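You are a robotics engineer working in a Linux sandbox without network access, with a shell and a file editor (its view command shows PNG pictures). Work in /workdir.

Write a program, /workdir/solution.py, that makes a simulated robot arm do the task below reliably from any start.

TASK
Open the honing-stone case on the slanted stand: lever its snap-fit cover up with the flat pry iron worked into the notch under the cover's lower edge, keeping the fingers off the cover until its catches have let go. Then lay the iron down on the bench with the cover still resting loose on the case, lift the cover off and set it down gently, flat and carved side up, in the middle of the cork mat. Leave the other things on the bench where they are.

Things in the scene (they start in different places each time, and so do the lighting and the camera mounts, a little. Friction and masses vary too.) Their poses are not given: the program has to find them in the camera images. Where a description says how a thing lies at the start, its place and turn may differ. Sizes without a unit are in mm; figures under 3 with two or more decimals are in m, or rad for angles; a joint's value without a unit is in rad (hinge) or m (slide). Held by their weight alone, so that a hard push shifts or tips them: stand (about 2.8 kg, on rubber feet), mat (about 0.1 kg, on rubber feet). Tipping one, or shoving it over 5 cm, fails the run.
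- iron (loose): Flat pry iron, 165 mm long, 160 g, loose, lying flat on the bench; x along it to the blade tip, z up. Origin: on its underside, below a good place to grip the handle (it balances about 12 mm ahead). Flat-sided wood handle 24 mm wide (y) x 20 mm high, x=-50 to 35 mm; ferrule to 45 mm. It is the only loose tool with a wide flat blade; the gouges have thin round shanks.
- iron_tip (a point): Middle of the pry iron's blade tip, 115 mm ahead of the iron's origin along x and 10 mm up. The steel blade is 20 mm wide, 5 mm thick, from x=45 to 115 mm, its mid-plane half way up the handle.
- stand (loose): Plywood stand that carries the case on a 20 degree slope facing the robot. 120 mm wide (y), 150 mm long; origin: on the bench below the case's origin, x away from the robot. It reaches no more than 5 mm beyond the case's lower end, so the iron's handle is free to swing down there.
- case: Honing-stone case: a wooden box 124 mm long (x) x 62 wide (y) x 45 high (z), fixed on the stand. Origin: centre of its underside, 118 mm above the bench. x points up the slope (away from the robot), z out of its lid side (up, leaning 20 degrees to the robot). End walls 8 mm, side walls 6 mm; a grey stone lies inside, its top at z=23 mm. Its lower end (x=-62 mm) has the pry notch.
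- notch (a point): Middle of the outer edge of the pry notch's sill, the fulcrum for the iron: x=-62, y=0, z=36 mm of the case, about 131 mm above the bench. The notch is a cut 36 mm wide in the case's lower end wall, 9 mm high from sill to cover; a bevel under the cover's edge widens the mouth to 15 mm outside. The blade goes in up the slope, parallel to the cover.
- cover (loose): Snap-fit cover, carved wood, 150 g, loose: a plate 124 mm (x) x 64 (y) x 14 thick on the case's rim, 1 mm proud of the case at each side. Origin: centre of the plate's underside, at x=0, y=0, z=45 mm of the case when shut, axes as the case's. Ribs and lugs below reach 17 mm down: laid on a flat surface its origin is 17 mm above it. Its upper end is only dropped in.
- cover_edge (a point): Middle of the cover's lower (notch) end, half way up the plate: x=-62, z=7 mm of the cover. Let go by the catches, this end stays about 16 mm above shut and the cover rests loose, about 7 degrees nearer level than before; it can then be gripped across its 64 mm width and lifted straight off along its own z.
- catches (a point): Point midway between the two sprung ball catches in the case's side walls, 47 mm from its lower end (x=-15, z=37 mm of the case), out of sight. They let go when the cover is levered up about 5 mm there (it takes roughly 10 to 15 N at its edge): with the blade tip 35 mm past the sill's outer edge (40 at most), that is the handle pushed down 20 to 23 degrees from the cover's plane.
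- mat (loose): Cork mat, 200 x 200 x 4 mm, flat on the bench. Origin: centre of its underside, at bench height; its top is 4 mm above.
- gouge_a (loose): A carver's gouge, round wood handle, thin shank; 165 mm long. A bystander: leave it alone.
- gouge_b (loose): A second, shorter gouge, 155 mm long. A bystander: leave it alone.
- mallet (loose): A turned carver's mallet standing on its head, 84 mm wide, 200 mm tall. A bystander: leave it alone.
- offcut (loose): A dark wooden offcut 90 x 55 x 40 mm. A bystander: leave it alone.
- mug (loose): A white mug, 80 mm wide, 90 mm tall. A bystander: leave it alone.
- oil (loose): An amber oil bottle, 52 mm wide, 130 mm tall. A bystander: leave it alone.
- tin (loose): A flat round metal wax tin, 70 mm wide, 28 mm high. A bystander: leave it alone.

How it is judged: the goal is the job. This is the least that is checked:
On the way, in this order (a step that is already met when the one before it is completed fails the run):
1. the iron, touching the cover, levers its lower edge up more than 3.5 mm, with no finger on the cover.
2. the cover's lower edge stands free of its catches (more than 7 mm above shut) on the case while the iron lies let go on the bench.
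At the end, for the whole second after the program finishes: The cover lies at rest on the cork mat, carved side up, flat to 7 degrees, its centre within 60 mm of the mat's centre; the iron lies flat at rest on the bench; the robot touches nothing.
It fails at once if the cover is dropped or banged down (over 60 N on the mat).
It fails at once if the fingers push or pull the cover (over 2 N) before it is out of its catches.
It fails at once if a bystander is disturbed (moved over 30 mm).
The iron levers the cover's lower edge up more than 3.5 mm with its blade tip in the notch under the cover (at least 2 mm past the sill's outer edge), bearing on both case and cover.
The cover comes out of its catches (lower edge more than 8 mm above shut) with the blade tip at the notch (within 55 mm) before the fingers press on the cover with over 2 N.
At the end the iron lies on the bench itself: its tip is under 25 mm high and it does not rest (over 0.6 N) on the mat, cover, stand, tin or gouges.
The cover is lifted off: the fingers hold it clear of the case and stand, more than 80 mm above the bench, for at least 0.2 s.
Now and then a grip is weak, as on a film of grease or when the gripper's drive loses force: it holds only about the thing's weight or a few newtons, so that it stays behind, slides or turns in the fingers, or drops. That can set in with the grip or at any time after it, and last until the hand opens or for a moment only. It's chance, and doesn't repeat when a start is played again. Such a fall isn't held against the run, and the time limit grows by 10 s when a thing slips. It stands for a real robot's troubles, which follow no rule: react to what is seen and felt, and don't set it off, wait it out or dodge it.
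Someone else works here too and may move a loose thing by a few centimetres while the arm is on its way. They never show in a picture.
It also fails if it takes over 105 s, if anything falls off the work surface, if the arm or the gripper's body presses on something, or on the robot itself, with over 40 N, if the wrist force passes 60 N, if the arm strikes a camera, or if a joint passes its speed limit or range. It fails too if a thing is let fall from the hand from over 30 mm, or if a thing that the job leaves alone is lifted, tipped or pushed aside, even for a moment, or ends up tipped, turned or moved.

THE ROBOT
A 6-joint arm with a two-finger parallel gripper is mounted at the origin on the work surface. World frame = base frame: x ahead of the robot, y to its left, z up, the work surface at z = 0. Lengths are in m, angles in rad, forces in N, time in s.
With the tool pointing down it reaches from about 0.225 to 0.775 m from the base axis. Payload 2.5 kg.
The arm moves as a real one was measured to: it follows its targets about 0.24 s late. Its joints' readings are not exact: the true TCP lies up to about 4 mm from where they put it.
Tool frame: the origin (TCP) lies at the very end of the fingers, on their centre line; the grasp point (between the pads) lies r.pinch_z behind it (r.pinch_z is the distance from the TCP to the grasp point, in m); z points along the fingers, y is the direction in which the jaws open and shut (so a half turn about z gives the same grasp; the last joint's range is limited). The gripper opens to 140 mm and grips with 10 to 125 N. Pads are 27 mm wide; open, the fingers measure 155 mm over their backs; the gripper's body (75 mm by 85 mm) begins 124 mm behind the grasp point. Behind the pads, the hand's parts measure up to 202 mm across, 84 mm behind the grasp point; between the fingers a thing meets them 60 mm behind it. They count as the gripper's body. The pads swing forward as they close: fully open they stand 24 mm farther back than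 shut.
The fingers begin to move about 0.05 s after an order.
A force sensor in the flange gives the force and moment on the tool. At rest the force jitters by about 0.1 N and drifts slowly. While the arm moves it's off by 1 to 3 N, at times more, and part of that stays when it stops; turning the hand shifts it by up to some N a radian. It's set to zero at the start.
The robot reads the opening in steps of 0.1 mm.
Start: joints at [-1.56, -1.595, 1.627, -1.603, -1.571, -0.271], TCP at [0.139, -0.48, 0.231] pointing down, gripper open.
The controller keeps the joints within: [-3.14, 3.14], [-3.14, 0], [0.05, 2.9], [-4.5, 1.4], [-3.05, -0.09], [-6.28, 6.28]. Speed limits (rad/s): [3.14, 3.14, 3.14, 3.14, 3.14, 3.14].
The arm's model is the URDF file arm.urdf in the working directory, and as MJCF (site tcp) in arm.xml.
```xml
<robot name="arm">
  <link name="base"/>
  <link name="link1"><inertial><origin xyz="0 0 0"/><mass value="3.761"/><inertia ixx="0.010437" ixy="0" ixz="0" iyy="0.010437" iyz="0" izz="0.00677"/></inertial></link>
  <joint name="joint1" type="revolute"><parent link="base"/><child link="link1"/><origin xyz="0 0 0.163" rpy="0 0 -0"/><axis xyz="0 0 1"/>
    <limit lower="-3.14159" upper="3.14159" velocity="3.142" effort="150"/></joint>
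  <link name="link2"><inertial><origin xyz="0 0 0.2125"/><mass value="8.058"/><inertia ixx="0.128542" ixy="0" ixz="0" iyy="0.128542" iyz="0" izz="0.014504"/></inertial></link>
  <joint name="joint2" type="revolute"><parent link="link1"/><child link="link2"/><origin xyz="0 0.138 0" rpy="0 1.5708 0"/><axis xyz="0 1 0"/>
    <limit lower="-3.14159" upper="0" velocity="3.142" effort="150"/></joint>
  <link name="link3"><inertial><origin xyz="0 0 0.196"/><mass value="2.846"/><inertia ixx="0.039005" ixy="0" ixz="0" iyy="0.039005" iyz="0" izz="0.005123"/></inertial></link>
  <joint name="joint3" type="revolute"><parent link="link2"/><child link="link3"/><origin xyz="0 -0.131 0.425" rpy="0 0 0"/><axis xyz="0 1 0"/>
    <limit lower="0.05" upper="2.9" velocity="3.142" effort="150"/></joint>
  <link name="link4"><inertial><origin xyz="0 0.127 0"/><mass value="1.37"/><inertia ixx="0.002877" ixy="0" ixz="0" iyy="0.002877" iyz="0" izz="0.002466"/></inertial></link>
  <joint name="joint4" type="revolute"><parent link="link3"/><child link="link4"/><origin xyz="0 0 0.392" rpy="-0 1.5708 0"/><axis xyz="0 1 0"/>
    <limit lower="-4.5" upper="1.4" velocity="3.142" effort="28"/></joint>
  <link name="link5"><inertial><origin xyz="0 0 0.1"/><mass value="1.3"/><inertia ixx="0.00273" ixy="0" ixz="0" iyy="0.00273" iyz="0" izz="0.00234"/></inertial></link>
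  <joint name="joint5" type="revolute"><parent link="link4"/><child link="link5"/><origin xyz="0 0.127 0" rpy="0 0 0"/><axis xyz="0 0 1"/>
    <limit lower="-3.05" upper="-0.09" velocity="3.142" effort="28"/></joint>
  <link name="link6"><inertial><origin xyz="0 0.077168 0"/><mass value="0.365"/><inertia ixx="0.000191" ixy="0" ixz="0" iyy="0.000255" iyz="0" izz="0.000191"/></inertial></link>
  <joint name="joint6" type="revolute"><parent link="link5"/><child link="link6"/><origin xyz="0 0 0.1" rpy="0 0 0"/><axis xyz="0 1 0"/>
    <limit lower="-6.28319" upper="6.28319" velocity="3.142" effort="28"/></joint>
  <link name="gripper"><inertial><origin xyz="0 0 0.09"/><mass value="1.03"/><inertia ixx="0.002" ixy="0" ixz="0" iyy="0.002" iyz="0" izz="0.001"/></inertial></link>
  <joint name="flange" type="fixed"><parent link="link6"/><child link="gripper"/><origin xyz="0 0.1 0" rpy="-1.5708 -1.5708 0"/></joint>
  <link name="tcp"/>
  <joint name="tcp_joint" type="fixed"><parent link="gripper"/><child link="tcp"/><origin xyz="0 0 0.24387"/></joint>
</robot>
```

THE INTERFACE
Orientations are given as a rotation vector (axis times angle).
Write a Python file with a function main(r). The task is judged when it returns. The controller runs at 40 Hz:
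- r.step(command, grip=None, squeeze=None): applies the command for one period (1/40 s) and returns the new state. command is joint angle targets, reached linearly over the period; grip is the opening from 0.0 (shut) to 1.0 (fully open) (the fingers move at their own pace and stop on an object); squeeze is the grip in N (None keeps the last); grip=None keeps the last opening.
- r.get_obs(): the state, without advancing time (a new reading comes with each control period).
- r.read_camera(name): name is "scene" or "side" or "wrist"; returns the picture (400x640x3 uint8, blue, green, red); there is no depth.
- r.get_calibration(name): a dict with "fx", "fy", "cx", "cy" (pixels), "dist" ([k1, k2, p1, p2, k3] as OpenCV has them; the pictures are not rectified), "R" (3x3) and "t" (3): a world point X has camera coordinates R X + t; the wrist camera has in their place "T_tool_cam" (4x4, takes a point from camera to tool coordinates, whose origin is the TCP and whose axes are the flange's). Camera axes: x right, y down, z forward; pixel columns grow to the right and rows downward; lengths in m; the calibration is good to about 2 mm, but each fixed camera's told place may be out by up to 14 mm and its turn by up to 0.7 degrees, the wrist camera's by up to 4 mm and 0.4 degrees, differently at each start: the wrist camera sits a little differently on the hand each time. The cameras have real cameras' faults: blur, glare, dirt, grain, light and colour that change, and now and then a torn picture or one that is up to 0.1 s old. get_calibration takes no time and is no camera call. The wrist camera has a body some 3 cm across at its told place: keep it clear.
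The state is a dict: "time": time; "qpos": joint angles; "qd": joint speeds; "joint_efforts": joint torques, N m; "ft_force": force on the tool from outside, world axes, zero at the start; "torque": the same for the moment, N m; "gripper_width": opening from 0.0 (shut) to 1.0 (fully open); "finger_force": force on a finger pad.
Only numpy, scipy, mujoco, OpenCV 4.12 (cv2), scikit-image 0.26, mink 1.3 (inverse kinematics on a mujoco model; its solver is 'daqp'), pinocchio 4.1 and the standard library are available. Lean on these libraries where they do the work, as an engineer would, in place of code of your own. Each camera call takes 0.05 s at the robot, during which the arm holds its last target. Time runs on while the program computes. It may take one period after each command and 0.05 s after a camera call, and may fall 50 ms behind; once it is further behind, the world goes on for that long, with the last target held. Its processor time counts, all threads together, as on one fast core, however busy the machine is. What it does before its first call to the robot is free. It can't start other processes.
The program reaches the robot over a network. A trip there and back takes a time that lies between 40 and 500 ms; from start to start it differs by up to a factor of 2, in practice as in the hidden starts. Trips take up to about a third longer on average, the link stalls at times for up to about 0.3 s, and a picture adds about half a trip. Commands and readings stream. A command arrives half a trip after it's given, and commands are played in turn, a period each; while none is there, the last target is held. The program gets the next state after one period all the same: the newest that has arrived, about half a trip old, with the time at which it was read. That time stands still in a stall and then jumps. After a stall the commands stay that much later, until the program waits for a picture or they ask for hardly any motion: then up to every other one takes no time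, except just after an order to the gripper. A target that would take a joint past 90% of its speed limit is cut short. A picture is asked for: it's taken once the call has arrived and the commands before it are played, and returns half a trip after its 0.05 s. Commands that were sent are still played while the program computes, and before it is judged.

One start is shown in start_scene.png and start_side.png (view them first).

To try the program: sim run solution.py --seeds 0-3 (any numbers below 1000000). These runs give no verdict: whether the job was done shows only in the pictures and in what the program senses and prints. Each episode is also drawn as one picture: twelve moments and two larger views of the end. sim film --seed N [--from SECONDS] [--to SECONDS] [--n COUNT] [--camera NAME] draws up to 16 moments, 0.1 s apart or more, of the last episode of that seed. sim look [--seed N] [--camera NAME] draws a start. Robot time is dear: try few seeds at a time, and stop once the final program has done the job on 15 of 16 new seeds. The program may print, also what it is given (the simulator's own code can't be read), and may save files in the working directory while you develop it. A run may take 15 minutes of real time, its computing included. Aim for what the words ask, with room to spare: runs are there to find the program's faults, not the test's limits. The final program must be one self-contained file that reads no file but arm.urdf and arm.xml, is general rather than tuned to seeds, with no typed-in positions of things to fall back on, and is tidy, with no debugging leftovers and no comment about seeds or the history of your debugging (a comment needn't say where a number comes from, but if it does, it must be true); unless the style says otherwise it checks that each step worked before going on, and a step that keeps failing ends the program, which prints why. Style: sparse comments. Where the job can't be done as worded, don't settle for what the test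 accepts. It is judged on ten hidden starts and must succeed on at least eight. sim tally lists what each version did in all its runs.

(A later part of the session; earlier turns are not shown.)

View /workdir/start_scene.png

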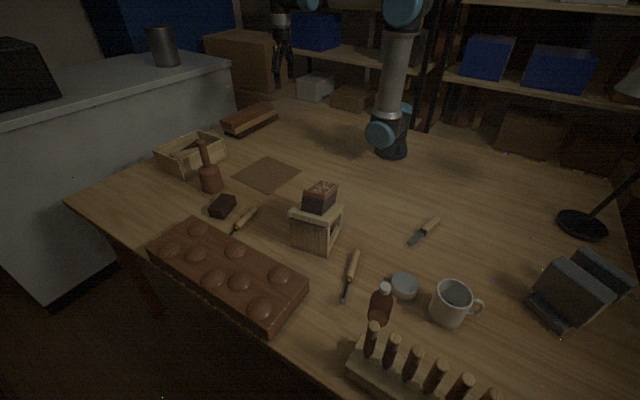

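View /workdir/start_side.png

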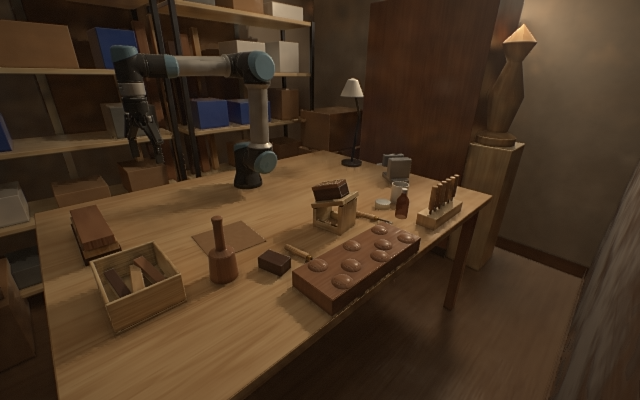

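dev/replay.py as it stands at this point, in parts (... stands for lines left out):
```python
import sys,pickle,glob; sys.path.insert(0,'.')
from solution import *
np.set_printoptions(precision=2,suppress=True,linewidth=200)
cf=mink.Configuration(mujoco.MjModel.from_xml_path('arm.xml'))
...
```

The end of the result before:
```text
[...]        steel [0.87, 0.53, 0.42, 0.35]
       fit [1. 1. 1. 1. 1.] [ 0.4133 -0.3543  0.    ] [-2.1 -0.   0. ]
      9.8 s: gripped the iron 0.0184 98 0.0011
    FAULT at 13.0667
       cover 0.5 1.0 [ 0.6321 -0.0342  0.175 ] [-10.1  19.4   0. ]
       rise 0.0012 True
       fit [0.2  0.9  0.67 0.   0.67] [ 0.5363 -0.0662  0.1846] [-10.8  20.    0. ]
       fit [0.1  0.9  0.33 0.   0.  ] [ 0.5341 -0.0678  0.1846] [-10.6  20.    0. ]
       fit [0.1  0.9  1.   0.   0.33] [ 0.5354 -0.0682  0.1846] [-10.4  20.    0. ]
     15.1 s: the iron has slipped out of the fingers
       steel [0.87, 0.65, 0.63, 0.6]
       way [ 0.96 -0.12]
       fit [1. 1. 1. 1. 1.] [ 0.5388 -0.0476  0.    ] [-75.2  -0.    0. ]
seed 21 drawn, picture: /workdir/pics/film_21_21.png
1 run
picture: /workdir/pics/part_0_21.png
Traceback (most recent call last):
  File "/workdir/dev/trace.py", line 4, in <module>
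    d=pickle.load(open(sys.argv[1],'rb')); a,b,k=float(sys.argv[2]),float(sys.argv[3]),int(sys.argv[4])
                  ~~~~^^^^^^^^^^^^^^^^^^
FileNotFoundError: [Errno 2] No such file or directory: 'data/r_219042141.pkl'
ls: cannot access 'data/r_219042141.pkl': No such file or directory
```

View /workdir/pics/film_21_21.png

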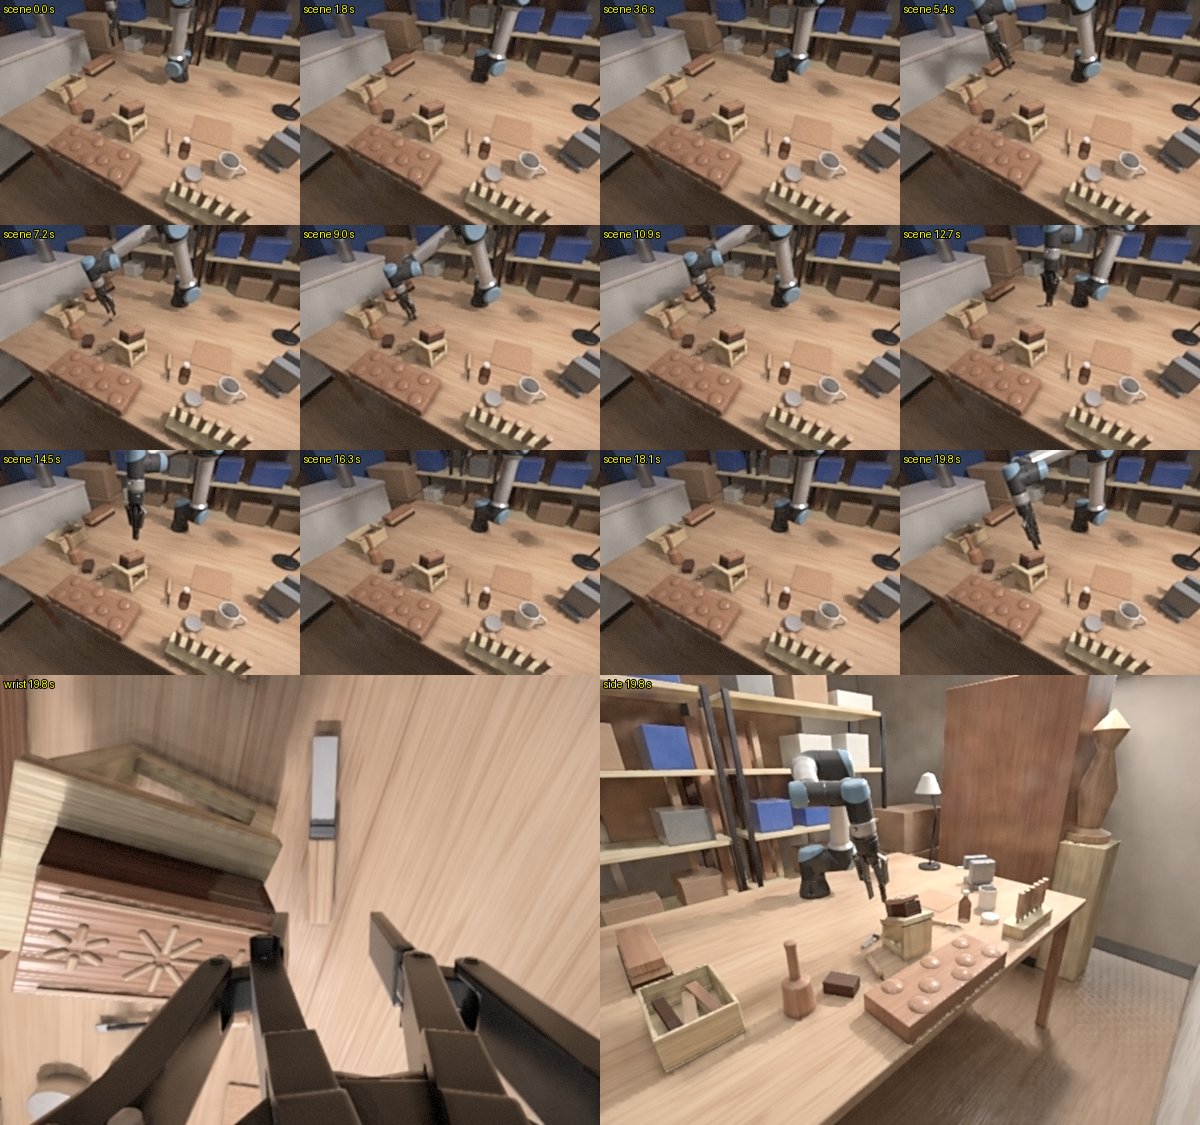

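```bash
cd /workdir && python3 - <<'E'
import cv2,numpy as np,pickle
a=cv2.imread('pics/film_21_21.png')[880:1020,0:300]
ims=[a]
for f,i,sl in (('217890828',4,np.s_[20:160,130:430]),('218622946',4,np.s_[20:160,130:430]),('218623177',4,np.s_[20:160,130:430]),('218623089',4,np.s_[20:160,130:430])):
    ims.append(pickle.load(open(f'data/r_{f}.pkl','rb'))['pics'][i][1][sl])
rows=[]
for im in ims:
    l=np.log(im.astype('f4')+10); g=cv2.cvtColor(im,6).astype('f4')
    ch=[2*l[...,1]-l[...,0]-l[...,2], l[...,1]-l[...,0], l[...,1]-l[...,2]]
    rows.append(np.hstack([im]+[cv2.cvtColor(np.clip(128+(c-np.median(c))*500,0,255).astype('u1'),8) for c in ch]))
cv2.imwrite('data/m.png',cv2.resize(np.vstack(rows),None,fx=1.5,fy=1.5))
E
```

View /workdir/data/m.png

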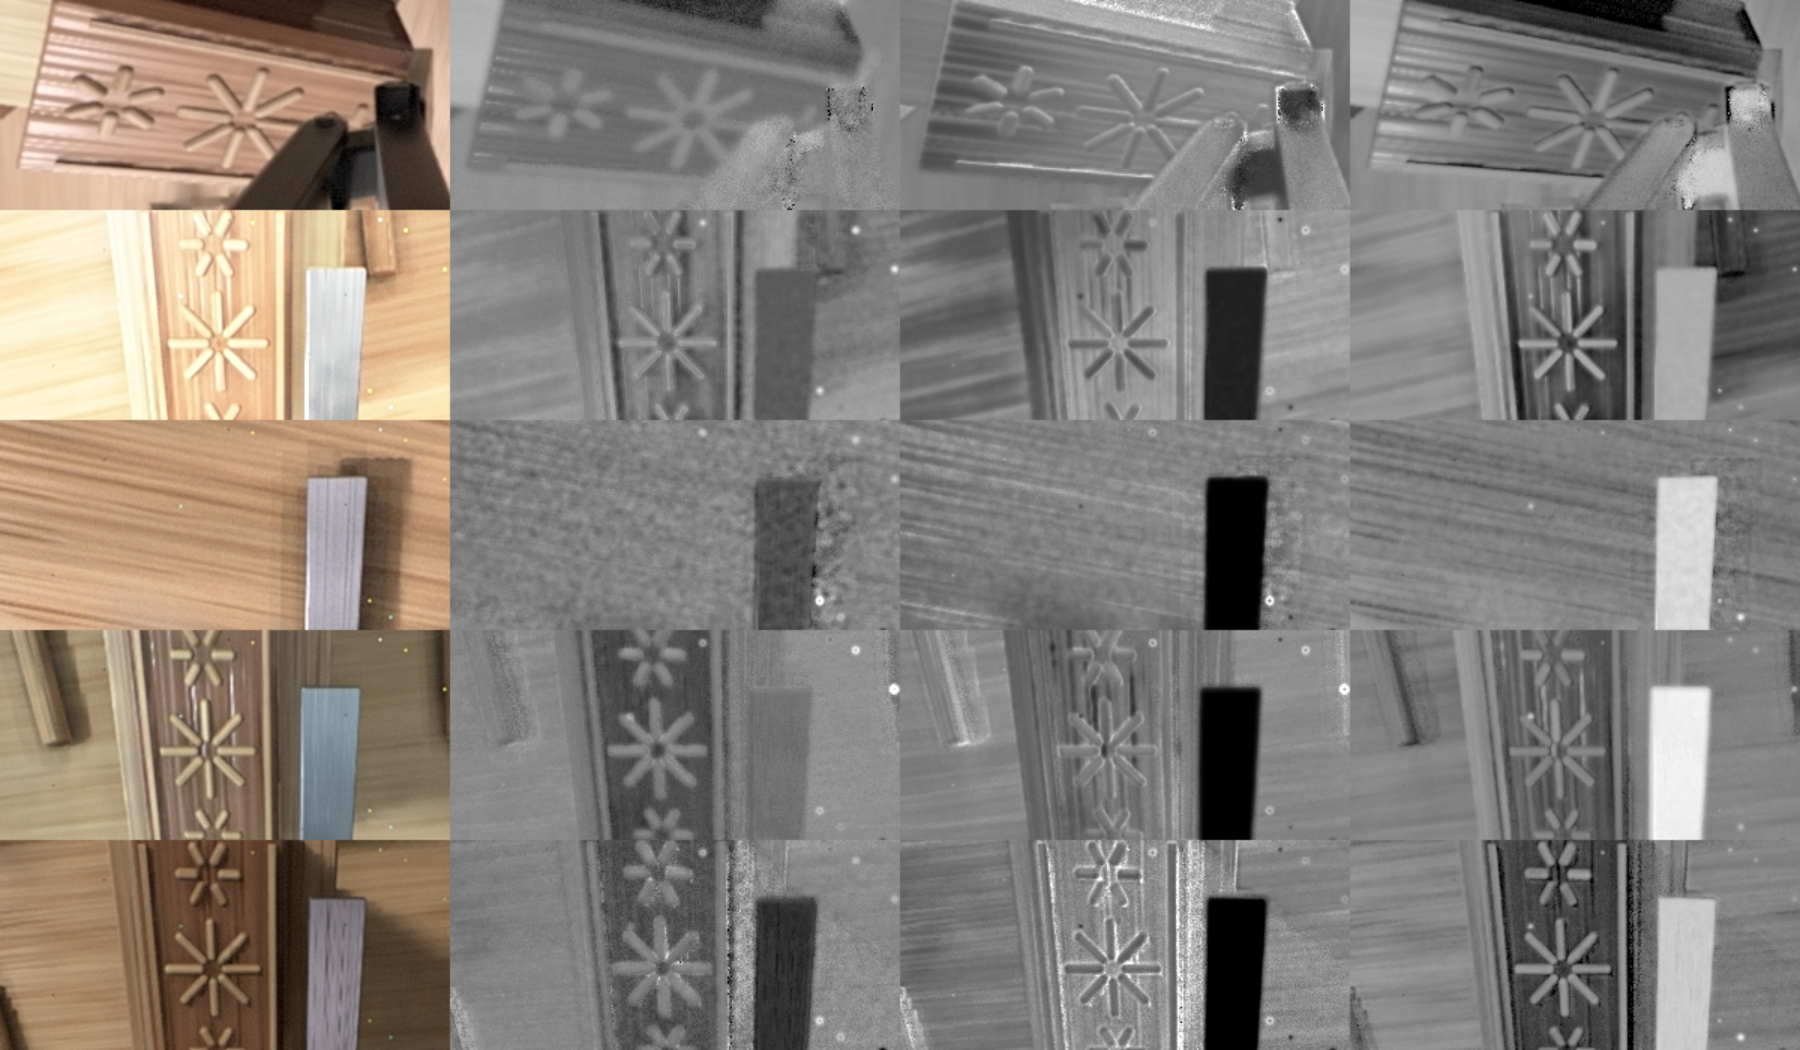

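```bash
cd /workdir && cat > dev/src.py <<'E'
"""Pry the cover off the honing-stone case with the flat iron and set it on the cork mat.

Everything is found with the wrist camera: the case and cover by the cover's carving, the iron by
its grey steel, the mat by its outline. The notch's sill, the bench and the mat are found by touch.
"""
from collections import Counter

import cv2
import mink
import mujoco
import numpy as np
from numpy.linalg import inv, norm
from scipy.ndimage import gaussian_filter1d
from scipy.optimize import least_squares
from scipy.spatial.transform import Rotation

DT = 1 / 40
MM = 1e-3
DEG = np.pi / 180


def pose(xyz=(0, 0, 0), yaw=0.0, pitch=0.0, roll=0.0):
    """Rigid transform; a positive pitch raises the x axis."""
    T = np.eye(4)
    T[:3, :3] = Rotation.from_euler("ZYX", [yaw, -pitch, roll]).as_matrix()
    T[:3, 3] = xyz
    return T


def shift(x=0.0, y=0.0, z=0.0):
    T = np.eye(4)
    T[:3, 3] = x, y, z
    return T


def angles(T):
    yaw, pitch, roll = Rotation.from_matrix(T[:3, :3]).as_euler("ZYX")
    return np.array([yaw, -pitch, roll])


def apply(T, points):
    return np.asarray(points) @ T[:3, :3].T + T[:3, 3]


def at_height(T, z):
    return shift(z=z - T[2, 3]) @ T


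def gap(A, B):
    """Distance and angle between two poses."""
    return norm(A[:3, 3] - B[:3, 3]), Rotation.from_matrix(A[:3, :3].T @ B[:3, :3]).magnitude()


SLOPE = 20 * DEG
SHUT_COVER_Z = 0.118 + 0.045 * np.cos(SLOPE)
COVER_RIBS = 17 * MM
MAT_Z = 4 * MM
# In the cover's frame; the sill in that of the shut cover.
CARVING_MIDDLE = np.array([0, 0, 15]) * MM
COVER_EDGE = np.array([-62, 0, 0]) * MM
SILL = shift(x=-62 * MM, z=-9 * MM)
# In the iron's frame.
STEEL_MIDDLE = np.array([75, 0, 14]) * MM
UNDER_TIP = shift(x=115 * MM, z=7.5 * MM)

UP = np.array([0.0, 0.0, 1.0])
DOWN = pose(roll=np.pi)
# The hand leans towards the blade, so that the wrist stays clear of the base while levering.
# The other grips serve to fetch a thing from close by the stand.
IRON_GRIP = pose((10 * MM, 0, 7 * MM), pitch=-14 * DEG) @ DOWN
IRON_GRIPS = [IRON_GRIP] + [pose((x * MM, 0, (8 + abs(roll) / 4) * MM), roll=roll * DEG) @ pose(pitch=lean * DEG) @ DOWN
                            for roll in (0, -12, 12, -20, 20) for x in (10, -30) for lean in (-14, 10)]
COVER_GRIPS = [pose((x * MM, 0, -9 * MM), pitch=lean * DEG) @ DOWN for x, lean in ((0, 0), (-35, 15), (35, -15))]
IRON_OPENING = 44 * MM
COVER_OPENING = 88 * MM
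BESIDE_COVER = shift(-0.08, -0.05, 0.055)  # where the held iron leaves the camera a view of the carving
VIEWPOINTS = [pose((0.42, y, z), yaw, 0.1) @ DOWN
              for y, z, yaw in ((0, 0.55, 0), (-0.15, 0.45, -0.3), (0.15, 0.45, 0.3))]
TRAVEL_Z = 0.25
CARRY_Z = 0.06
BLADE_DEPTH = 34 * MM
TRIES = 4


class Setback(Exception):
    """A step did not work out; it may be tried again."""


def need(value, why):
    if value is None:
        raise Setback(why)
    return value


def first(results):
    return next((result for result in results if result is not None), None)


# Seeing

class Picture:
    """An undistorted picture with the camera pose it was taken from."""

    def __init__(self, image, K, camera):
        self.eye = camera[:3, 3]
        self.P = K @ inv(camera)[:3]
        self.colour = image.astype(np.float32) + 10
        blue, green, red = cv2.split(self.colour)
        self.light = np.log(cv2.cvtColor(self.colour, cv2.COLOR_BGR2GRAY))
        self.steel = (blue - red) / (blue + red - 10)
        self.yellow = 4 * np.log(green * green / (blue * red))

    def project(self, points):
        p = apply(self.P, points)
        return p[..., :2] / p[..., 2:]

    def sample(self, channel, points):
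        return cv2.remap(channel, self.project(points).astype(np.float32), None, cv2.INTER_LINEAR,
                         borderMode=cv2.BORDER_REPLICATE)

    def shows(self, points):
        u, v = np.moveaxis(self.project(points), -1, 0)
        return (u > 2) & (u < self.light.shape[1] - 3) & (v > 2) & (v < self.light.shape[0] - 3)

    def sighted(self, point, z):
        """The place at height z on the line of sight through a point."""
        ray = point - self.eye
        return self.eye + ray * (z - self.eye[2]) / ray[2]

    def plan(self, channel, frame, half, cell):
        """Square view straight onto a frame's xy plane: columns run along x, rows along y."""
        n = int(half / cell)
        grid = np.array([[cell, 0, -n * cell], [0, cell, -n * cell], [0, 0, 0], [0, 0, 1]])
        return cv2.warpPerspective(channel, self.P @ frame @ grid, (2 * n + 1, 2 * n + 1),
                                   flags=cv2.INTER_LINEAR | cv2.WARP_INVERSE_MAP, borderValue=cv2.mean(channel))


def fan(T, degrees, step):
    """Yaws to either side of that of pose T."""
    return angles(T)[0] + np.arange(-degrees, degrees + 1, step) * DEG


def search(picture, channel, scorer, centre, half, cell, yaws, pitch, count):
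    """The best few distinct (score, pose) of a flat pattern at the height of centre."""
    hits = []
    for yaw in yaws:
        frame = pose(centre, yaw, pitch)
        score = scorer(picture.plan(channel, frame, half, cell))
        for _ in range(count):
            _, best, _, spot = cv2.minMaxLoc(score)
            cv2.circle(score, spot, int(0.03 / cell), -1, -1)
            xy = (np.array(spot) - (np.array(score.shape[::-1]) - 1) / 2) * cell
            hits.append((best, picture.sighted(apply(frame, [*xy, 0]), centre[2]), yaw))
    distinct = []
    for score, point, yaw in sorted(hits, key=lambda hit: -hit[0]):
        if len(distinct) < count and all(norm(point - T[:3, 3]) > 0.03 for _, T in distinct):
            distinct.append((score, pose(point, yaw, pitch)))
    return distinct


def matcher(template):
    """Normalised correlation with a template, damped where the picture is featureless."""
    template = (template - template.mean()) / (template.std() * template.size)
    h, w = template.shape

    def scorer(plan):
        plan = plan - plan.mean()
        variance = cv2.blur(plan * plan, (w, h)) - cv2.blur(plan, (w, h)) ** 2
        spread = np.sqrt(variance[h // 2:-(h // 2), w // 2:-(w // 2)] + 0.03 ** 2)
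        return cv2.matchTemplate(plan, template, cv2.TM_CCORR) / spread

    return scorer


class Lines:
    """Line segments of a thing (in mm), seen as bright ridges or as edges that are bright on their left."""

    def __init__(self, segments, ridge):
        self.ridge = ridge
        points, along, index = [], [], []
        for i, (a, b) in enumerate(np.array(segments, float) * MM):
            n = max(3, round(norm(b - a) / (6 * MM)))
            points += [a + (b - a) * (k + 0.5) / n for k in range(n)]
            along += [(b - a) / norm(b - a)] * n
            index += [i] * n
        self.points, self.along, self.index = np.array(points), np.array(along), np.array(index)
        self.across = np.cross(UP, self.along)

    def measure(self, picture, channel, T, reach):
        """Pixels at which the lines are seen within reach of where pose T puts them, and their contrast."""
        step, rim = 0.25 * MM, 12
        offsets = np.arange(-round(reach / step) - rim, round(reach / step) + rim + 1) * step
        rays = self.points[:, None] + offsets[:, None] * self.across[:, None]
        profile = np.mean([picture.sample(channel, apply(T, rays + d * MM * self.along[:, None]))
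                           for d in (-1.5, 0, 1.5)], axis=0)
        profile -= profile.mean(1, keepdims=True)
        if self.ridge:
            response = -60 * gaussian_filter1d(profile, 5, order=2, mode="nearest")
        else:
            response = 10 * gaussian_filter1d(profile, 3, order=1, mode="nearest")
        k = response[:, rim:-rim].argmax(1) + rim
        a, b, c = (response[np.arange(len(k)), k + d] for d in (-1, 0, 1))
        offset = offsets[k] + step * np.clip(0.5 * (c - a) / np.maximum(2 * b - a - c, 1e-9), -1, 1)
        seen = apply(T, self.points + offset[:, None] * self.across)
        return picture.project(seen), b * picture.shows(seen)

    def fit(self, picture, channel, T, free):
        """Refine the parts of pose T named in free; also returns the share of each line that was found.

        "swell" allows for blur that makes a thing look wider than it is."""
        state = np.r_[T[:3, 3], angles(T), 0]
        free = ["x y z yaw pitch roll swell".split().index(name) for name in free.split()]

        def misses(values):
            state[free] = values
            model = apply(pose(state[:3], *state[3:6]), self.points * [1, 1 + state[6], 1])
            return np.r_[strong * ((picture.project(model) - seen) * normal).sum(1), 0.5 * (values - start)]

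        for reach in (4 * MM, 3 * MM, 2.5 * MM):
            seen, contrast = self.measure(picture, channel, T, reach)
            strong = contrast > max(0.3 * np.median(contrast), 0.02)
            tangent = picture.project(apply(T, self.points + MM * self.along)) - picture.project(apply(T, self.points))
            normal = tangent[:, ::-1] * [1, -1] / (tangent ** 2).sum(1, keepdims=True)  # turns pixels into mm
            start = state[free]
            result = least_squares(misses, start, loss="soft_l1", f_scale=0.4, x_scale="jac", ftol=1e-3, max_nfev=12)
            state[free] = result.x
            T = pose(state[:3], *state[3:6])
        found = strong & (np.abs(result.fun[:len(strong)]) < 0.4 + 0.9 * norm(normal, axis=1))
        return T, np.bincount(self.index, found) / np.bincount(self.index)


def carving_segments():
    """The cover's carving in mm: a bead along each side, a rosette of eight spokes and two of six."""
    segments = [((-52, y, 0), (52, y, 0)) for y in (-27, 27)]
    for x, spokes, start, length in ((0, 8, 0, 21), (-40, 6, 30, 13), (40, 6, 30, 13)):
        for angle in (start + np.arange(spokes) * 360 / spokes) * DEG:
            segments.append([(x + r * np.cos(angle), r * np.sin(angle), 0) for r in (5, length)])
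    return segments


def carving_template(cell):
    """The carving, drawn at eight pixels a millimetre and reduced to the cell size."""
    size = np.array([2 * round(half / cell) + 1 for half in (0.054, 0.030)])
    image = np.zeros(np.round(size[::-1] * cell / MM * 8).astype(int), np.float32)
    for segment in carving_segments():
        a, b = np.round(np.array(segment)[:, :2] * 8 + np.array(image.shape[::-1]) / 2).astype(int).tolist()
        cv2.line(image, a, b, 1, 24)
    return cv2.GaussianBlur(cv2.resize(image, size.tolist(), interpolation=cv2.INTER_AREA), (0, 0), 0.6)


def steel_template(cell):
    """Blade and ferrule, 80 x 20 mm, with wood all round."""
    h, w = round(0.024 / cell), round(0.052 / cell)
    y, x = np.abs(np.mgrid[-h:h + 1, -w:w + 1])
    return np.float32(np.clip(0.040 / cell - x + 0.5, 0, 1) * np.clip(0.0105 / cell - y + 0.5, 0, 1))


CARVING = Lines(carving_segments(), ridge=True)
FERRULE_END = ((35, 8, 18), (35, -8, 18))
STEEL = Lines([((50, -10, 11), (112, -10, 11)), ((112, 10, 11), (50, 10, 11)),
               ((115, -8, 12.5), (115, 0, 12.5)), ((115, 0, 12.5), (115, 8, 12.5)), FERRULE_END], ridge=False)
STEEL_STUB = Lines([((47, -10.3, 11), (70, -10.3, 11)), ((70, 10.3, 11), (47, 10.3, 11)), FERRULE_END], ridge=False)


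def find_cover(picture, centre, half, yaws, pitch, free="x y z yaw pitch"):
    """Pose of the cover, the middle of its carving being within half of centre, or None."""
    cell = 1.5 * MM
    scorer = matcher(carving_template(cell))
    # Under glare the carving is no lighter than the plate, but still yellower.
    for channel in (picture.light, picture.yellow):
        fine = channel - cv2.GaussianBlur(channel, (0, 0), 5)
        for score, T in search(picture, fine, scorer, centre, half + 0.06, cell, yaws, pitch, 2):
            if score > 0.25:
                T, found = CARVING.fit(picture, channel, T, free)
                print('   cover', channel is picture.light, round(score, 2), found.mean().round(2), T[:3, 3].round(4), (angles(T) / DEG).round(1)) #DEV
                if found.mean() > 0.7:
                    return T @ shift(*-CARVING_MIDDLE)
    return None


def cover_near(picture, guess, half):
    yaw, pitch, _ = angles(guess)
    return first(find_cover(picture, apply(guess, CARVING_MIDDLE), half, fan(guess, 20, 5), pitch + tilt * DEG)
                 for tilt in (0, -20, 20))


def find_steel(picture, centre, half, yaws, least):
    """Poses of the likeliest matches for blade and ferrule, which look alike from either end."""
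    cell = 2.5 * MM
    hits = search(picture, picture.steel, matcher(steel_template(cell)), centre, half + 0.06, cell, yaws, 0, 4)
    print('   steel', [round(s, 2) for s, _ in hits]) #DEV
    return [T for score, T in hits if score > least]


def fit_iron(picture, guess):
    """Pose of the iron close to a guess, at the guess's height and pitch, or None."""
    T, found = STEEL.fit(picture, picture.steel, guess, "x y yaw swell")
    print('   fit', found.round(2), T[:3, 3].round(4), (angles(T) / DEG).round(1)) #DEV
    return T if found[:2].min() > 0.3 and found[:2].mean() > 0.6 and found[2:].max() > 0.6 else None


def iron_near(picture, guess):
    """Pose of the iron lying flat within a few centimetres of a guess, or None."""
    matches = find_steel(picture, apply(guess, STEEL_MIDDLE), 0.07, fan(guess, 40, 10), 0.6)
    return first(fit_iron(picture, T @ shift(*-STEEL_MIDDLE)) for T in matches)


def iron_on_bench(picture):
    """Pose of the iron lying flat anywhere in reach, or None."""
    joint = np.array([[(x, y, 4) for y in (-5, 0, 5)] for x in (-33, -35, -37, -45, -50, -55)]) * MM
    for T in find_steel(picture, np.array([0.5, 0, STEEL_MIDDLE[2]]), 0.47, np.arange(-90, 90, 10) * DEG, 0.7):
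        # The handle is at the end where the dark ferrule meets bright wood.
        ways = [T, T @ pose(yaw=np.pi)]
        steps = [np.diff(picture.sample(picture.light, apply(way, joint)).reshape(2, -1).mean(1))[0] for way in ways]
        print('   way', np.round(steps, 2)) #DEV
        if max(steps) > 0.15 and norm(T[:2, 3]) > 0.2:
            iron = fit_iron(picture, ways[np.argmax(steps)] @ shift(*-STEEL_MIDDLE))
            if iron is not None:
                return iron
    return None


def hanging(case, depth):
    """Pose of an iron that hangs by its blade in the notch, which leaves it 4 mm of play."""
    return case @ SILL @ pose(pitch=4 * MM / depth) @ shift(x=depth) @ inv(UNDER_TIP)


def iron_in_notch(picture, case):
    for depth in np.arange(38, 15, -4) * MM:
        T, found = STEEL_STUB.fit(picture, picture.steel, hanging(case, depth), "x y yaw")
        print('   hang', found.round(2), T[:3, 3].round(4), (angles(T) / DEG).round(1)) #DEV
        if found.min() > 0.6:
            return T
    return None


def find_mat(picture, centre, half, yaws, case, least):
    """Pose of the mat's top, a plain 200 mm square whose four sides all show, or None."""
    cell = 4 * MM
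    n = round(0.1 / cell)
    blur = 0.5 * norm(picture.project(centre + [0, cell, 0]) - picture.project(centre))
    logs = np.log(cv2.GaussianBlur(picture.colour, (0, 0), blur))
    channels = cv2.transform(logs, np.array([[0.2, 0.5, 0.3], [0, -3, 3], [-2, 2, 0]]))

    def scorer(plan):
        sides, clutter = [], []
        for image in (plan, cv2.transpose(plan)):
            slope = np.clip(cv2.Sobel(image, -1, 1, 0, scale=0.25), -0.12, 0.12)
            mean = cv2.blur(slope, (1, 2 * n - 3))
            edge = cv2.dilate(cv2.sqrt(cv2.transform(mean * mean, np.ones((1, 3)))), np.ones((1, 3)))
            sides.append(edge[n:-n, :-2 * n] * edge[n:-n, 2 * n:])
            clutter.append(cv2.blur(np.abs(slope[..., 0]), (2 * n - 7, 2 * n - 7))[n:-n, n:-n])
        return (sides[0] * sides[1].T) ** 0.25 - (clutter[0] + clutter[1].T) / 2

    hits = search(picture, channels, scorer, centre, half + 0.1, cell, yaws, 0, 5)
    print('   mat', [(round(s, 3), T[:2, 3].round(3).tolist(), round(angles(T)[0] / DEG)) for s, T in hits[:3]]) #DEV
    # The stand and the robot's own hand and base make square outlines too.
    return first(T for score, T in hits if score > least and norm((T - case)[:2, 3]) > 0.15 and norm(T[:2, 3]) > 0.33)


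# Moving

def has_room(tool, opening, case):
    """Whether the hand can come down to a pose within reach without meeting the stand or the case."""
    jaws = opening / MM / 2
    boxes = [((-14, -jaws - 8, -60), (14, jaws + 8, 0)),
             ((-20, -max(jaws + 33, 65), -170), (20, max(jaws + 33, 65), -60)),
             ((-40, -45, -245), (40, 45, -143)),
             ((50, -32, -241), (82, 0, -209))]
    hand = np.concatenate([np.mgrid[a[0]:b[0]:3j, a[1]:b[1]:6j, a[2]:b[2]:8j].reshape(3, -1).T for a, b in boxes])
    swept = apply(tool, hand * MM) + np.arange(0, 0.2, 0.02)[:, None, None] * UP
    x, y, z = apply(inv(case), swept).T / MM
    ahead = apply(inv(pose(case[:3, 3], angles(case)[0])), swept).T[0] / MM
    from_case = np.max([abs(x) - 62, abs(y) - 32, z - 31], axis=0)
    from_stand = np.max([abs(ahead - 27) - 75, abs(y) - 60, z + 45], axis=0)
    return min(from_case.min(), from_stand.min()) > 7 and 0.25 < norm(tool[:2, 3]) < 0.75


class Arm:
    def __init__(self, r):
        self.r = r
        self.configuration = mink.Configuration(mujoco.MjModel.from_xml_path("arm.xml"))
        self.task = mink.FrameTask("tcp", "site", position_cost=1.0, orientation_cost=0.3)
        lens = r.get_calibration("wrist")
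        self.K = np.array([[lens["fx"], 0, lens["cx"]], [0, lens["fy"], lens["cy"]], [0, 0, 1]])
        self.mount = np.array(lens["T_tool_cam"])
        self.undistort = cv2.initUndistortRectifyMap(self.K, np.array(lens["dist"]), None, self.K, (640, 400),
                                                     cv2.CV_32FC1)
        self.state = r.get_obs()
        self.q = np.array(self.state["qpos"])
        self.target = self.forward(self.q)
        self.opening, self.squeeze = 0.14, 40
        self.zero = np.zeros(3)
        self.picture = None

    def forward(self, q):
        self.configuration.update(np.array(q))
        return self.configuration.get_transform_frame_to_world("tcp", "site").as_matrix()

    @property
    def tool(self):
        return self.forward(self.state["qpos"])

    @property
    def width(self):
        return 0.14 * self.state["gripper_width"]

    @property
    def force(self):
        return self.state["ft_force"] - self.zero

    @property
    def holding(self):
        return self.opening == 0 and self.width > 10 * MM

    @property
    def firm(self):
        return self.state["finger_force"] > 0.65 * self.squeeze

    def step(self, target=None):
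        if target is not None:
            self.configuration.update(self.q)
            self.task.set_target(mink.SE3.from_matrix(target))
            for _ in range(2):
                velocity = mink.solve_ik(self.configuration, [self.task], 1, "daqp", 1e-7)
                self.configuration.integrate_inplace(velocity, 1)
            self.q, self.target = self.configuration.q.copy(), target
        self.state = self.r.step(self.q, grip=self.opening / 0.14, squeeze=self.squeeze)

    def wait(self, seconds, until=lambda: False):
        for _ in range(round(seconds / DT)):
            if until():
                return
            self.step()

    def settle(self):
        self.wait(1.5, lambda: np.abs(self.state["qpos"] - self.q).max() < 1e-3
                  and np.abs(self.state["qd"]).max() < 0.004)

    def tare(self):
        self.settle()
        self.zero = np.array(self.state["ft_force"])

    def follow(self, path, seconds, limit=None):
        """Run through path(0..1), starting and stopping smoothly; gives up if the force passes limit."""
        n = int(np.ceil(seconds / DT))
        for u in np.arange(1, n + 1) / n:
            self.step(path(u ** 3 * (10 - 15 * u + 6 * u * u)))
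            if limit and norm(self.force) > limit:
                self.move(self.tool)
                raise Setback("the hand met an unexpected force")

    def move(self, goal, speed=0.3, limit=None):
        start = self.target
        turn = Rotation.from_matrix(start[:3, :3].T @ goal[:3, :3]).as_rotvec()

        def line(u):
            T = start + u * (goal - start)
            T[:3, :3] = start[:3, :3] @ Rotation.from_rotvec(u * turn).as_matrix()
            return T

        distance, angle = gap(start, goal)
        self.follow(line, max(distance / speed, angle / 0.8, 2.2 * distance ** 0.5, 1.2 * angle ** 0.5, DT), limit)

    def travel(self, goal):
        """Go to a pose over the top of everything on the bench."""
        if norm((goal - self.target)[:2, 3]) > 0.06 or gap(self.target, goal)[1] > 40 * DEG:
            for T in (self.target, goal):
                if T[2, 3] < TRAVEL_Z - 0.02:
                    self.move(at_height(T, TRAVEL_Z))
        self.move(goal)

    def feel(self, direction, distance, force, lead=1.5 * MM):
        """Creep along direction and stop where force resists; returns how far that was, or None.

        The target stays at most lead ahead of the readings, which bounds the force however late they come."""
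        start, sent = self.target, 0.0
        for _ in range(round((2 + distance / lead) / DT)):
            reached = (self.tool - start)[:3, 3] @ direction
            if -self.force @ direction > force:
                self.step(shift(*reached * direction) @ start)
                return reached
            if reached > distance - 0.2 * MM:
                break
            sent = max(sent, min(sent + 0.012 * DT, reached + lead, distance))
            self.step(shift(*sent * direction) @ start)
        return None

    def approach(self, goal, careful):
        """Bring the open fingers round a thing; careful feels the last part of the way."""
        back = self.target[:3, 3] - goal[:3, 3]
        back /= norm(back)
        self.tare()
        if careful:
            self.move(shift(*0.02 * back) @ goal, 0.06, limit=15)
            self.tare()
            if self.feel(-back, 0.02, 6, lead=3 * MM) is not None:
                self.move(shift(*0.04 * back) @ goal)
                raise Setback("something is in the fingers' way")
        self.move(goal, 0.05, limit=15)
        self.settle()

    def grip(self, width, squeeze):
        """Close gently on something of this width; returns whether the fingers hold it firmly."""
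        self.squeeze = squeeze
        for opening in np.arange(width + 12 * MM, width - 10 * MM, -0.06 * DT):
            self.opening = opening
            self.step()
        self.opening = 0
        self.wait(1.0, lambda: self.firm or not self.holding)
        self.wait(0.1)
        return self.firm and -8 * MM < self.width - width < 4 * MM

    def release(self, opening):
        self.opening = opening
        self.wait(1.5, lambda: self.width > opening - 2 * MM)

    def look(self):
        for _ in range(4):
            image = self.r.read_camera("wrist")
            self.state = self.r.get_obs()
            if np.abs(self.state["qd"]).max() < 0.012:
                break
            self.settle()
        self.picture = Picture(cv2.remap(image, *self.undistort, cv2.INTER_CUBIC), self.K, self.tool @ self.mount)
        return self.picture

    def see(self, finder, *hints, pause=0.5):
        """What finder makes of a wrist picture once the arm has caught up; a spoilt one is taken again."""
        self.wait(pause)
        return first(finder(self.look(), *hints) for _ in range(2))


# The job

class Job:
    def __init__(self, r):
        self.arm = Arm(r)
        self.case = self.mat = None  # the case is known by the pose of its cover when shut
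        self.iron = self.cover = None  # where they were last seen lying; None when lost or in the hand
        self.home = None  # the iron's free place on the bench
        self.held = None  # the iron's pose in the hand
        self.cover_grip = COVER_GRIPS[0]
        self.seen_high = 0.0  # how much too high the camera sees things
        self.seen_aside = 0.0  # where it sees the middle of the jaws, along the tool's y
        self.levers = 0  # how often the blade has been pushed home in the notch
        self.shut, self.iron_away, self.done = True, False, False

    def say(self, text):
        print(f"{self.arm.state['time']:5.1f} s: {text}")

    def run(self):
        failures = Counter()
        while not self.done:
            if self.mat is None or self.home is None:
                step = self.survey
            elif self.shut or not self.iron_away:
                step = self.use_iron
            else:
                step = self.move_cover
            try:
                step()
            except Setback as why:
                self.say(why)
                failures[step] += 1
                if failures[step] == TRIES:
                    self.say(f"giving up, {step.__name__} keeps failing: {why}")
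                    return

    def scan(self, finder, why):
        """Look over the bench from above, from one place after another, until finder has a result."""
        self.arm.opening = IRON_OPENING
        for viewpoint in VIEWPOINTS:
            self.arm.travel(viewpoint)
            result = self.arm.see(finder)
            if result is not None:
                return result
        raise Setback(why)

    def survey(self):
        def everything(picture):
            if self.case is None:
                middle = np.array([0.6, 0, SHUT_COVER_Z + CARVING_MIDDLE[2] * np.cos(SLOPE)])
                self.case = find_cover(picture, middle, 0.2, np.arange(-35, 36, 5) * DEG, SLOPE, "x y yaw")
            if self.home is None:
                self.home = self.iron = iron_on_bench(picture)
            if self.mat is None and self.case is not None:
                self.mat = find_mat(picture, np.array([0.45, 0, MAT_Z]), 0.42, np.arange(-45, 45, 4.5) * DEG,
                                    self.case, 0.075)
            return None if self.mat is None else self.home

        self.scan(everything, "cannot find the case, the iron and the mat")
        self.say("found the case, the iron and the mat")

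    def choose_grip(self, thing, grips, opening):
        return need(first(grip for grip in grips if has_room(thing @ grip, opening, self.case)),
                    "it lies where the hand cannot get at it")

    def backed_off(self, iron):
        """The iron's pose drawn back towards the robot until it can pass in front of the stand."""
        ahead = pose(yaw=angles(self.case)[0])[:3, 0]
        return shift(*-max(0, (iron - self.case)[:3, 3] @ ahead + 0.225) * ahead) @ iron

    def use_iron(self):
        self.iron_away = False
        fit_for_levering = self.take_iron()
        try:
            if self.shut and fit_for_levering:
                self.carry(self.case @ BESIDE_COVER)
                self.inspect()
                if self.shut:
                    self.lever()
                    self.arm.move(self.case @ BESIDE_COVER @ inv(self.held))
                    self.inspect()
                if self.shut:
                    raise Setback("the catches did not let go")
                self.say("the cover is loose")
        finally:
            if self.arm.holding:
                self.lay_iron()
        if not fit_for_levering and self.shut:
            raise Setback("the iron has to be gripped anew")

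    def take_iron(self):
        """Pick the iron up from wherever it is; returns whether that was with the grip for levering."""
        arm = self.arm
        iron, self.iron = self.iron, None
        lost = iron is None
        arm.opening = IRON_OPENING
        if lost and self.levers and self.shut and self.take_iron_from_notch():
            return False
        if lost:
            iron = self.scan(iron_on_bench, "cannot find the iron lying flat")
        for height in (0.11, 0.03, 0.03, 0.03):
            before, grip = iron, self.choose_grip(iron, IRON_GRIPS, IRON_OPENING)
            arm.travel(shift(z=height) @ iron @ grip)
            iron = need(arm.see(iron_near, before), "the iron is not where it was")
            distance, angle = gap(before, iron)
            if height < 0.1 and distance < 6 * MM and angle < 6 * DEG:
                break
        if not lost and self.held is None:
            self.home = iron if grip is IRON_GRIP else self.backed_off(iron)
        self.iron = iron
        arm.approach(iron @ grip, careful=lost)
        self.grip_iron(iron_near, iron)
        self.iron = None
        if grip is IRON_GRIP:
            self.seen_aside = apply(self.held, STEEL_MIDDLE)[1]
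        arm.move(shift(z=CARRY_Z) @ arm.target)
        return grip is IRON_GRIP

    def take_iron_from_notch(self):
        arm = self.arm
        arm.travel(shift(z=0.045) @ hanging(self.case, BLADE_DEPTH) @ IRON_GRIP)
        iron = arm.see(iron_in_notch, self.case)
        if iron is None:
            return False
        arm.approach(iron @ IRON_GRIP, careful=False)
        self.grip_iron(iron_in_notch, self.case)
        arm.move(shift(*-0.055 * iron[:3, 0]) @ arm.target, 0.05)
        return True

    def grip_iron(self, finder, hint):
        arm = self.arm
        seen = arm.see(finder, hint, pause=0) if arm.grip(24 * MM, 100) else None
        if seen is None:
            arm.release(IRON_OPENING)
            raise Setback("no good grip on the iron's handle")
        self.held = inv(arm.tool) @ seen
        self.say("gripped the iron")

    def check_hold(self, name):
        if not self.arm.holding:
            raise Setback(f"the {name} has slipped out of the fingers")

    def carry(self, goal):
        """Carry the iron round the front of the stand."""
        start = self.arm.target @ self.held
        stops = [self.backed_off(start), self.backed_off(goal)] if norm((goal - start)[:2, 3]) > 0.03 else []
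        for stop in stops + [goal]:
            self.arm.move(stop @ inv(self.held))
            self.check_hold("iron")

    def inspect(self):
        """Measure the cover, and make sure the iron still sits in the hand as it was gripped."""
        arm = self.arm

        def unmoved(picture):
            ends = np.array([[35, 0, 12.5], [115, 0, 12.5]]) * MM
            expected = arm.tool @ self.held
            seen = fit_iron(picture, expected)
            if seen is not None: print('   inhand', ((apply(seen, ends) - apply(expected, ends)) * 1e3).round(1).tolist(), arm.state['finger_force']) #DEV
            return seen is not None and np.abs(apply(seen, ends) - apply(expected, ends)).max() < 2.5 * MM

        self.note_cover(need(arm.see(cover_near, self.case @ pose(pitch=-3 * DEG), 0.06), "cannot see the cover"))
        self.check_hold("iron")
        if self.shut and not (unmoved(arm.picture) or unmoved(arm.look())):
            raise Setback("the iron has shifted in the fingers")
        if self.shut and not arm.firm:
            raise Setback("the grip on the iron has gone weak")

    def note_cover(self, cover):
        """Tell from the height of its lower edge whether the cover is in its catches; if so it marks the case."""
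        rise = apply(cover, COVER_EDGE)[2] - self.seen_high - apply(self.case, COVER_EDGE)[2]
        self.cover = cover
        self.shut = not self.levers or -20 * MM < rise < 9 * MM
        print('   rise', round(rise, 4), self.shut) #DEV
        if self.shut:
            carving, z = apply(cover, CARVING_MIDDLE), apply(self.case, CARVING_MIDDLE)[2]
            if not self.levers:
                self.seen_high = carving[2] - z
            self.case = pose(self.arm.picture.sighted(carving, z), angles(cover)[0], SLOPE) @ shift(*-CARVING_MIDDLE)

    def lever(self):
        arm = self.arm
        along, normal = self.case[:3, 0], self.case[:3, 2]

        def blade(depth, height, angle=0.0):
            """Hand pose with the blade's underside at height over the sill and its tip depth past it."""
            return self.case @ SILL @ pose((0, 0, height), pitch=angle) @ shift(x=depth) @ inv(self.held @ UNDER_TIP)

        clear = 2.5 * MM
        swing = (31 if self.levers else 27) * DEG
        arm.move(blade(-0.02, 0.06))
        arm.move(blade(-0.02, clear))
        arm.move(blade(-4 * MM, clear))
        try:
            arm.tare()
            if arm.feel(along, 9 * MM, 4, lead=3 * MM) is not None:
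                raise Setback("the blade does not go into the notch")
            sill = clear - need(arm.feel(-normal, 8 * MM, 2), "cannot feel the notch's sill")
            print('   sill', round(sill, 4)) #DEV
            clear = sill + 2 * MM
            arm.move(blade(5 * MM, clear))
            if not arm.firm:
                raise Setback("the grip on the iron has gone weak")
            self.levers += 1
            arm.move(blade(BLADE_DEPTH, clear), 0.025, limit=12)
            arm.move(blade(BLADE_DEPTH, sill))
            arm.follow(lambda u: blade(BLADE_DEPTH, sill - 0.5 * MM * u, swing * u), 2.5, limit=30)
            arm.wait(0.3)
        finally:
            tip = inv(self.case @ SILL) @ arm.target @ self.held @ UNDER_TIP
            angle = angles(tip)[1]
            depth = tip[0, 3] / np.cos(angle)
            height = tip[2, 3] - depth * np.sin(angle)
            arm.follow(lambda u: blade(depth, height + u * (clear - height), (1 - u) * angle), 0.2 + 2 * abs(angle))
            arm.move(blade(-0.02, clear), 0.06)
            arm.move(blade(-0.02, 0.07))

    def lay_iron(self):
        arm = self.arm
        # In a light grip an iron that has turned in the fingers is pressed flat again by the bench.
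        arm.squeeze = 20
        self.carry(shift(z=CARRY_Z) @ self.home)
        arm.move(shift(z=4 * MM) @ self.home @ inv(self.held), 0.07)
        arm.tare()
        self.check_hold("iron")
        d = arm.feel(-UP, 6 * MM, 2.5) #DEV
        print('   bench', d) #DEV
        #RUN arm.feel(-UP, 6 * MM, 2.5)
        arm.release(IRON_OPENING)
        arm.move(shift(z=0.11) @ arm.target)
        self.iron = need(arm.see(iron_near, self.home), "the iron is not lying flat where it was put")
        self.iron_away = True
        self.say("laid the iron down")

    def move_cover(self):
        self.take_cover()
        self.place_cover()
        self.check_result()

    def lost_cover(self, picture):
        """The cover, carved side up, on the case or on the bench."""
        cover = find_cover(picture, apply(self.case, CARVING_MIDDLE), 0.08, fan(self.case, 40, 5), SLOPE - 5 * DEG)
        if cover is None:
            middle = np.r_[(self.case + self.mat)[:2, 3] / 2, COVER_RIBS + CARVING_MIDDLE[2]]
            cover = find_cover(picture, middle, 0.28, np.arange(-90, 90, 6) * DEG, 0)
        return cover

    def cover_in_hand(self):
        """How the camera sees a properly gripped cover, in the tool frame."""
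        return shift(y=self.seen_aside) @ inv(self.cover_grip) @ shift(z=self.seen_high)

    def take_cover(self):
        arm = self.arm
        cover, self.cover = self.cover, None
        lost = cover is None
        if lost:
            cover = self.scan(self.lost_cover, "cannot find the cover lying carved side up")
        for _ in range(3):
            before = cover
            on_case = cover[2, 3] > SHUT_COVER_Z - 0.02
            self.cover_grip = COVER_GRIPS[0] if on_case else self.choose_grip(cover, COVER_GRIPS, COVER_OPENING)
            arm.opening = COVER_OPENING
            arm.travel(cover @ shift(z=0.05) @ inv(self.cover_in_hand()))
            cover = need(arm.see(cover_near, before, 0.06), "the cover is not where it was")
            if gap(before, cover)[0] < 10 * MM:
                break
        self.note_cover(cover)
        if self.shut:
            raise Setback("the cover is in its catches")
        self.cover = None
        grip, above = (cover @ shift(z=z) @ inv(self.cover_in_hand()) for z in (0, 0.045))
        try:
            arm.approach(grip, careful=lost)
            if not arm.grip(64 * MM, 22):
                self.cover = cover
                raise Setback("no good grip on the cover's sides")
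            self.say("gripped the cover")
            print('   ', arm.width, arm.force.round(1)) #DEV
            arm.move(above, 0.05, limit=30)
            slip = self.cover_slip()
            if norm(slip[:3, 3]) > 6 * MM or not arm.firm:
                arm.move(grip @ slip, 0.04, limit=10)
                arm.settle()
                self.cover = cover
                raise Setback("the grip on the cover has gone weak")
        except Setback:
            arm.release(COVER_OPENING)
            arm.move(above)
            raise

    def cover_slip(self):
        """The change of hand pose that makes up for the cover's slip in the fingers."""
        arm = self.arm
        seen = arm.see(cover_near, arm.target @ self.cover_in_hand(), 0.03)
        self.check_hold("cover")
        if seen is None:
            return np.eye(4)
        slip = self.cover_in_hand() @ inv(seen) @ arm.tool
        print('   slip', (slip[:3, 3] * 1e3).round(1), round(gap(slip, np.eye(4))[1] / DEG, 1), arm.state['finger_force']) #DEV
        return slip if gap(slip, np.eye(4))[1] > 3 * DEG else shift(*slip[:3, 3])

    def on_mat(self, height=0.0):
        """The cover's pose at a height over its place in the middle of the mat."""
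        x, y = self.mat[:2, 3]
        return pose((x, y, MAT_Z + COVER_RIBS + height), np.arctan2(y, x))

    def note_mat(self, picture):
        mat = find_mat(picture, self.mat[:3, 3], 0.07, fan(self.mat, 24, 4), self.case, 0.06)
        if mat is not None:
            self.mat = mat
        return mat

    def place_cover(self):
        arm, grip = self.arm, self.cover_grip
        if norm((arm.target - self.mat)[:2, 3]) > 0.12:
            # From here the mat shows beside the held cover.
            lookout = self.on_mat(0.2) @ shift(-0.06, -0.18 * np.sign((self.mat - self.case)[1, 3])) @ grip
            if arm.target[2, 3] < lookout[2, 3] - 0.03:
                arm.move(at_height(arm.target, lookout[2, 3]))
            arm.move(lookout)
            self.check_hold("cover")
            arm.see(self.note_mat)
            self.check_hold("cover")
            arm.move(self.on_mat(0.2) @ grip)
        arm.move(self.on_mat(0.035) @ grip)
        slip = self.cover_slip()
        arm.move(self.on_mat(6 * MM) @ grip @ slip, 0.04)
        arm.tare()
        d = arm.feel(-UP, 12 * MM, 2) #DEV
        print('   matfeel', d) #DEV
        #RUN arm.feel(-UP, 12 * MM, 2)
        arm.release(COVER_OPENING)
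        arm.move(shift(z=0.06) @ arm.target)

    def check_result(self):
        arm = self.arm
        arm.move(self.on_mat(0.22) @ shift(x=-0.05) @ DOWN)
        self.cover = need(arm.see(cover_near, self.on_mat(), 0.08), "the cover is not lying where it was put")
        if self.note_mat(arm.picture) is None and arm.see(self.note_mat, pause=0) is None:
            self.mat = None
            raise Setback("the mat is not under the cover")
        off = norm((self.cover - self.mat)[:2, 3])
        if off > 0.03 or abs(angles(self.cover)[1]) > 6 * DEG:
            raise Setback("the cover does not lie flat in the middle of the mat")
        self.say(f"done: the cover lies {off / MM:.0f} mm from the middle of the mat")
        self.done = True


def main(r):
    cv2.setNumThreads(1)
    Job(r).run()
E
cat > dev/build.sh <<'E'
#!/bin/bash
cd /workdir; grep -v '#DEV' dev/src.py | sed 's/#RUN //' > solution.py; python3 -c "import solution"
E
chmod +x dev/build.sh; dev/build.sh
sed -i 's/cat solution.py/cat dev\/src.py/' dev/go.sh dev/fgo.sh; sed -i 's/from solution import/from src import/' dev/replay.py
cat > dev/t6.py <<'E'
from replay import *
import io,contextlib,time
# luminance vs hue channel on all logged close-ups of the cover; survey results; room for grips
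for f in sorted(glob.glob('data/r_*.pkl')):
    P=list(pics(f)); buf=io.StringIO()
    with contextlib.redirect_stdout(buf):
        p=P[0][0]; mid=np.array([0.6,0,.1744])
        c=find_cover(p,mid,.2,np.arange(-35,36,5)*DEG,SLOPE,'x y yaw'); i=iron_on_bench(p); m=find_mat(p,np.array([.45,0,.004]),.42,np.arange(-45,45,4.5)*DEG,c,.075)
        out=[]
        for p,T,o in P[:1]+P[4:]:
            if p is not P[0][0] and not(norm(T[:2,3]-c[:2,3])<.12): continue
            a=find_cover(p,apply(c,CARVING_MIDDLE),.06,fan(c,20,5),SLOPE-3*DEG)
            if a is None: continue
            p.light=p.yellow; b=find_cover(p,apply(c,CARVING_MIDDLE),.06,fan(c,20,5),SLOPE-3*DEG)
            out.append(None if b is None else ((b-a)[:3,3]*1e3).round(1).tolist())
    print(f,i is not None,m is not None,has_room(i@IRON_GRIP,IRON_OPENING,c),out)
E
python3 dev/t6.py
```

```text
data/r_217856954.pkl True True True [[-0.0, 0.2, 0.5]]
data/r_217890828.pkl True True True [[-0.0, 0.2, 0.5], [0.2, 0.1, 0.3], [0.3, -0.0, 1.3], [0.3, 0.1, 0.8], [-0.2, 0.2, 0.3], [-0.3, 0.0, 0.4], [-0.4, 0.0, 0.5]]
data/r_218390441.pkl True True True [[-2.3, -2.2, 16.7]]
data/r_218390836.pkl True True True [[0.4, 2.6, 6.5], None, [-0.6, -0.2, 0.9], [-2.6, -0.7, -2.4]]
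data/r_218391208.pkl True True True [[0.0, -3.3, 15.2], [-0.0, -1.3, 4.2], [-0.7, -1.3, 4.0], [-0.3, -1.4, 3.4]]
data/r_218391316.pkl True True True [[0.4, -3.4, 9.2], [0.9, -0.6, 2.2], [0.8, -0.5, 1.4], [-1.3, -1.7, -3.9]]
data/r_218622918.pkl True True True [[-2.3, -2.2, 16.7], [-0.3, -0.6, -1.1], [-0.8, -1.0, 1.2], [-0.7, -2.1, -1.7]]
data/r_218622946.pkl True True True [[-3.9, -1.9, 10.3], [0.9, -0.5, 3.7], [0.7, 0.0, 1.4], [-0.1, -0.1, 3.5], None]
data/r_218623089.pkl True True True [[-9.7, -3.4, 22.4], None, None, [-1.5, -2.1, -1.2]]
data/r_218623177.pkl True True True [[2.3, -2.1, -12.6], [0.9, -0.7, 1.7], [0.7, -0.6, 1.3], [0.7, -0.4, 0.8], [0.2, -1.4, -1.1]]
data/r_218752043.pkl True True True [None, [0.4, 0.0, 0.1], [0.5, 0.0, 0.2], [0.3, 0.0, 0.0], [0.4, 0.2, -0.3], [-0.3, -0.6, 1.7], None]
data/r_218759280.pkl True True True [None, [0.5, 0.1, 0.5], [0.7, 0.0, 0.4], [-0.8, -0.6, 0.0]]
data/r_218761547.pkl True True True [[-3.0, -3.6, 5.5], [0.5, -0.3, 0.8], [0.3, -0.5, 1.6], [-0.1, -1.5, -2.5], None]
data/r_218763345.pkl True True True [[0.4, 2.4, 40.8], None, None, None]
data/r_219042111.pkl True True True [[-0.9, -2.7, 15.0], [0.3, -0.2, -2.3], [0.0, -0.3, -2.2], [0.7, 0.1, -3.2], [0.3, -0.4, -0.5], [-0.5, -1.4, -4.3]]
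data/r_219042407.pkl True True True [[5.7, -1.2, -23.8], [1.0, 0.1, -0.9], [1.3, 0.0, -0.5], [0.0, -0.7, -1.3]]
```

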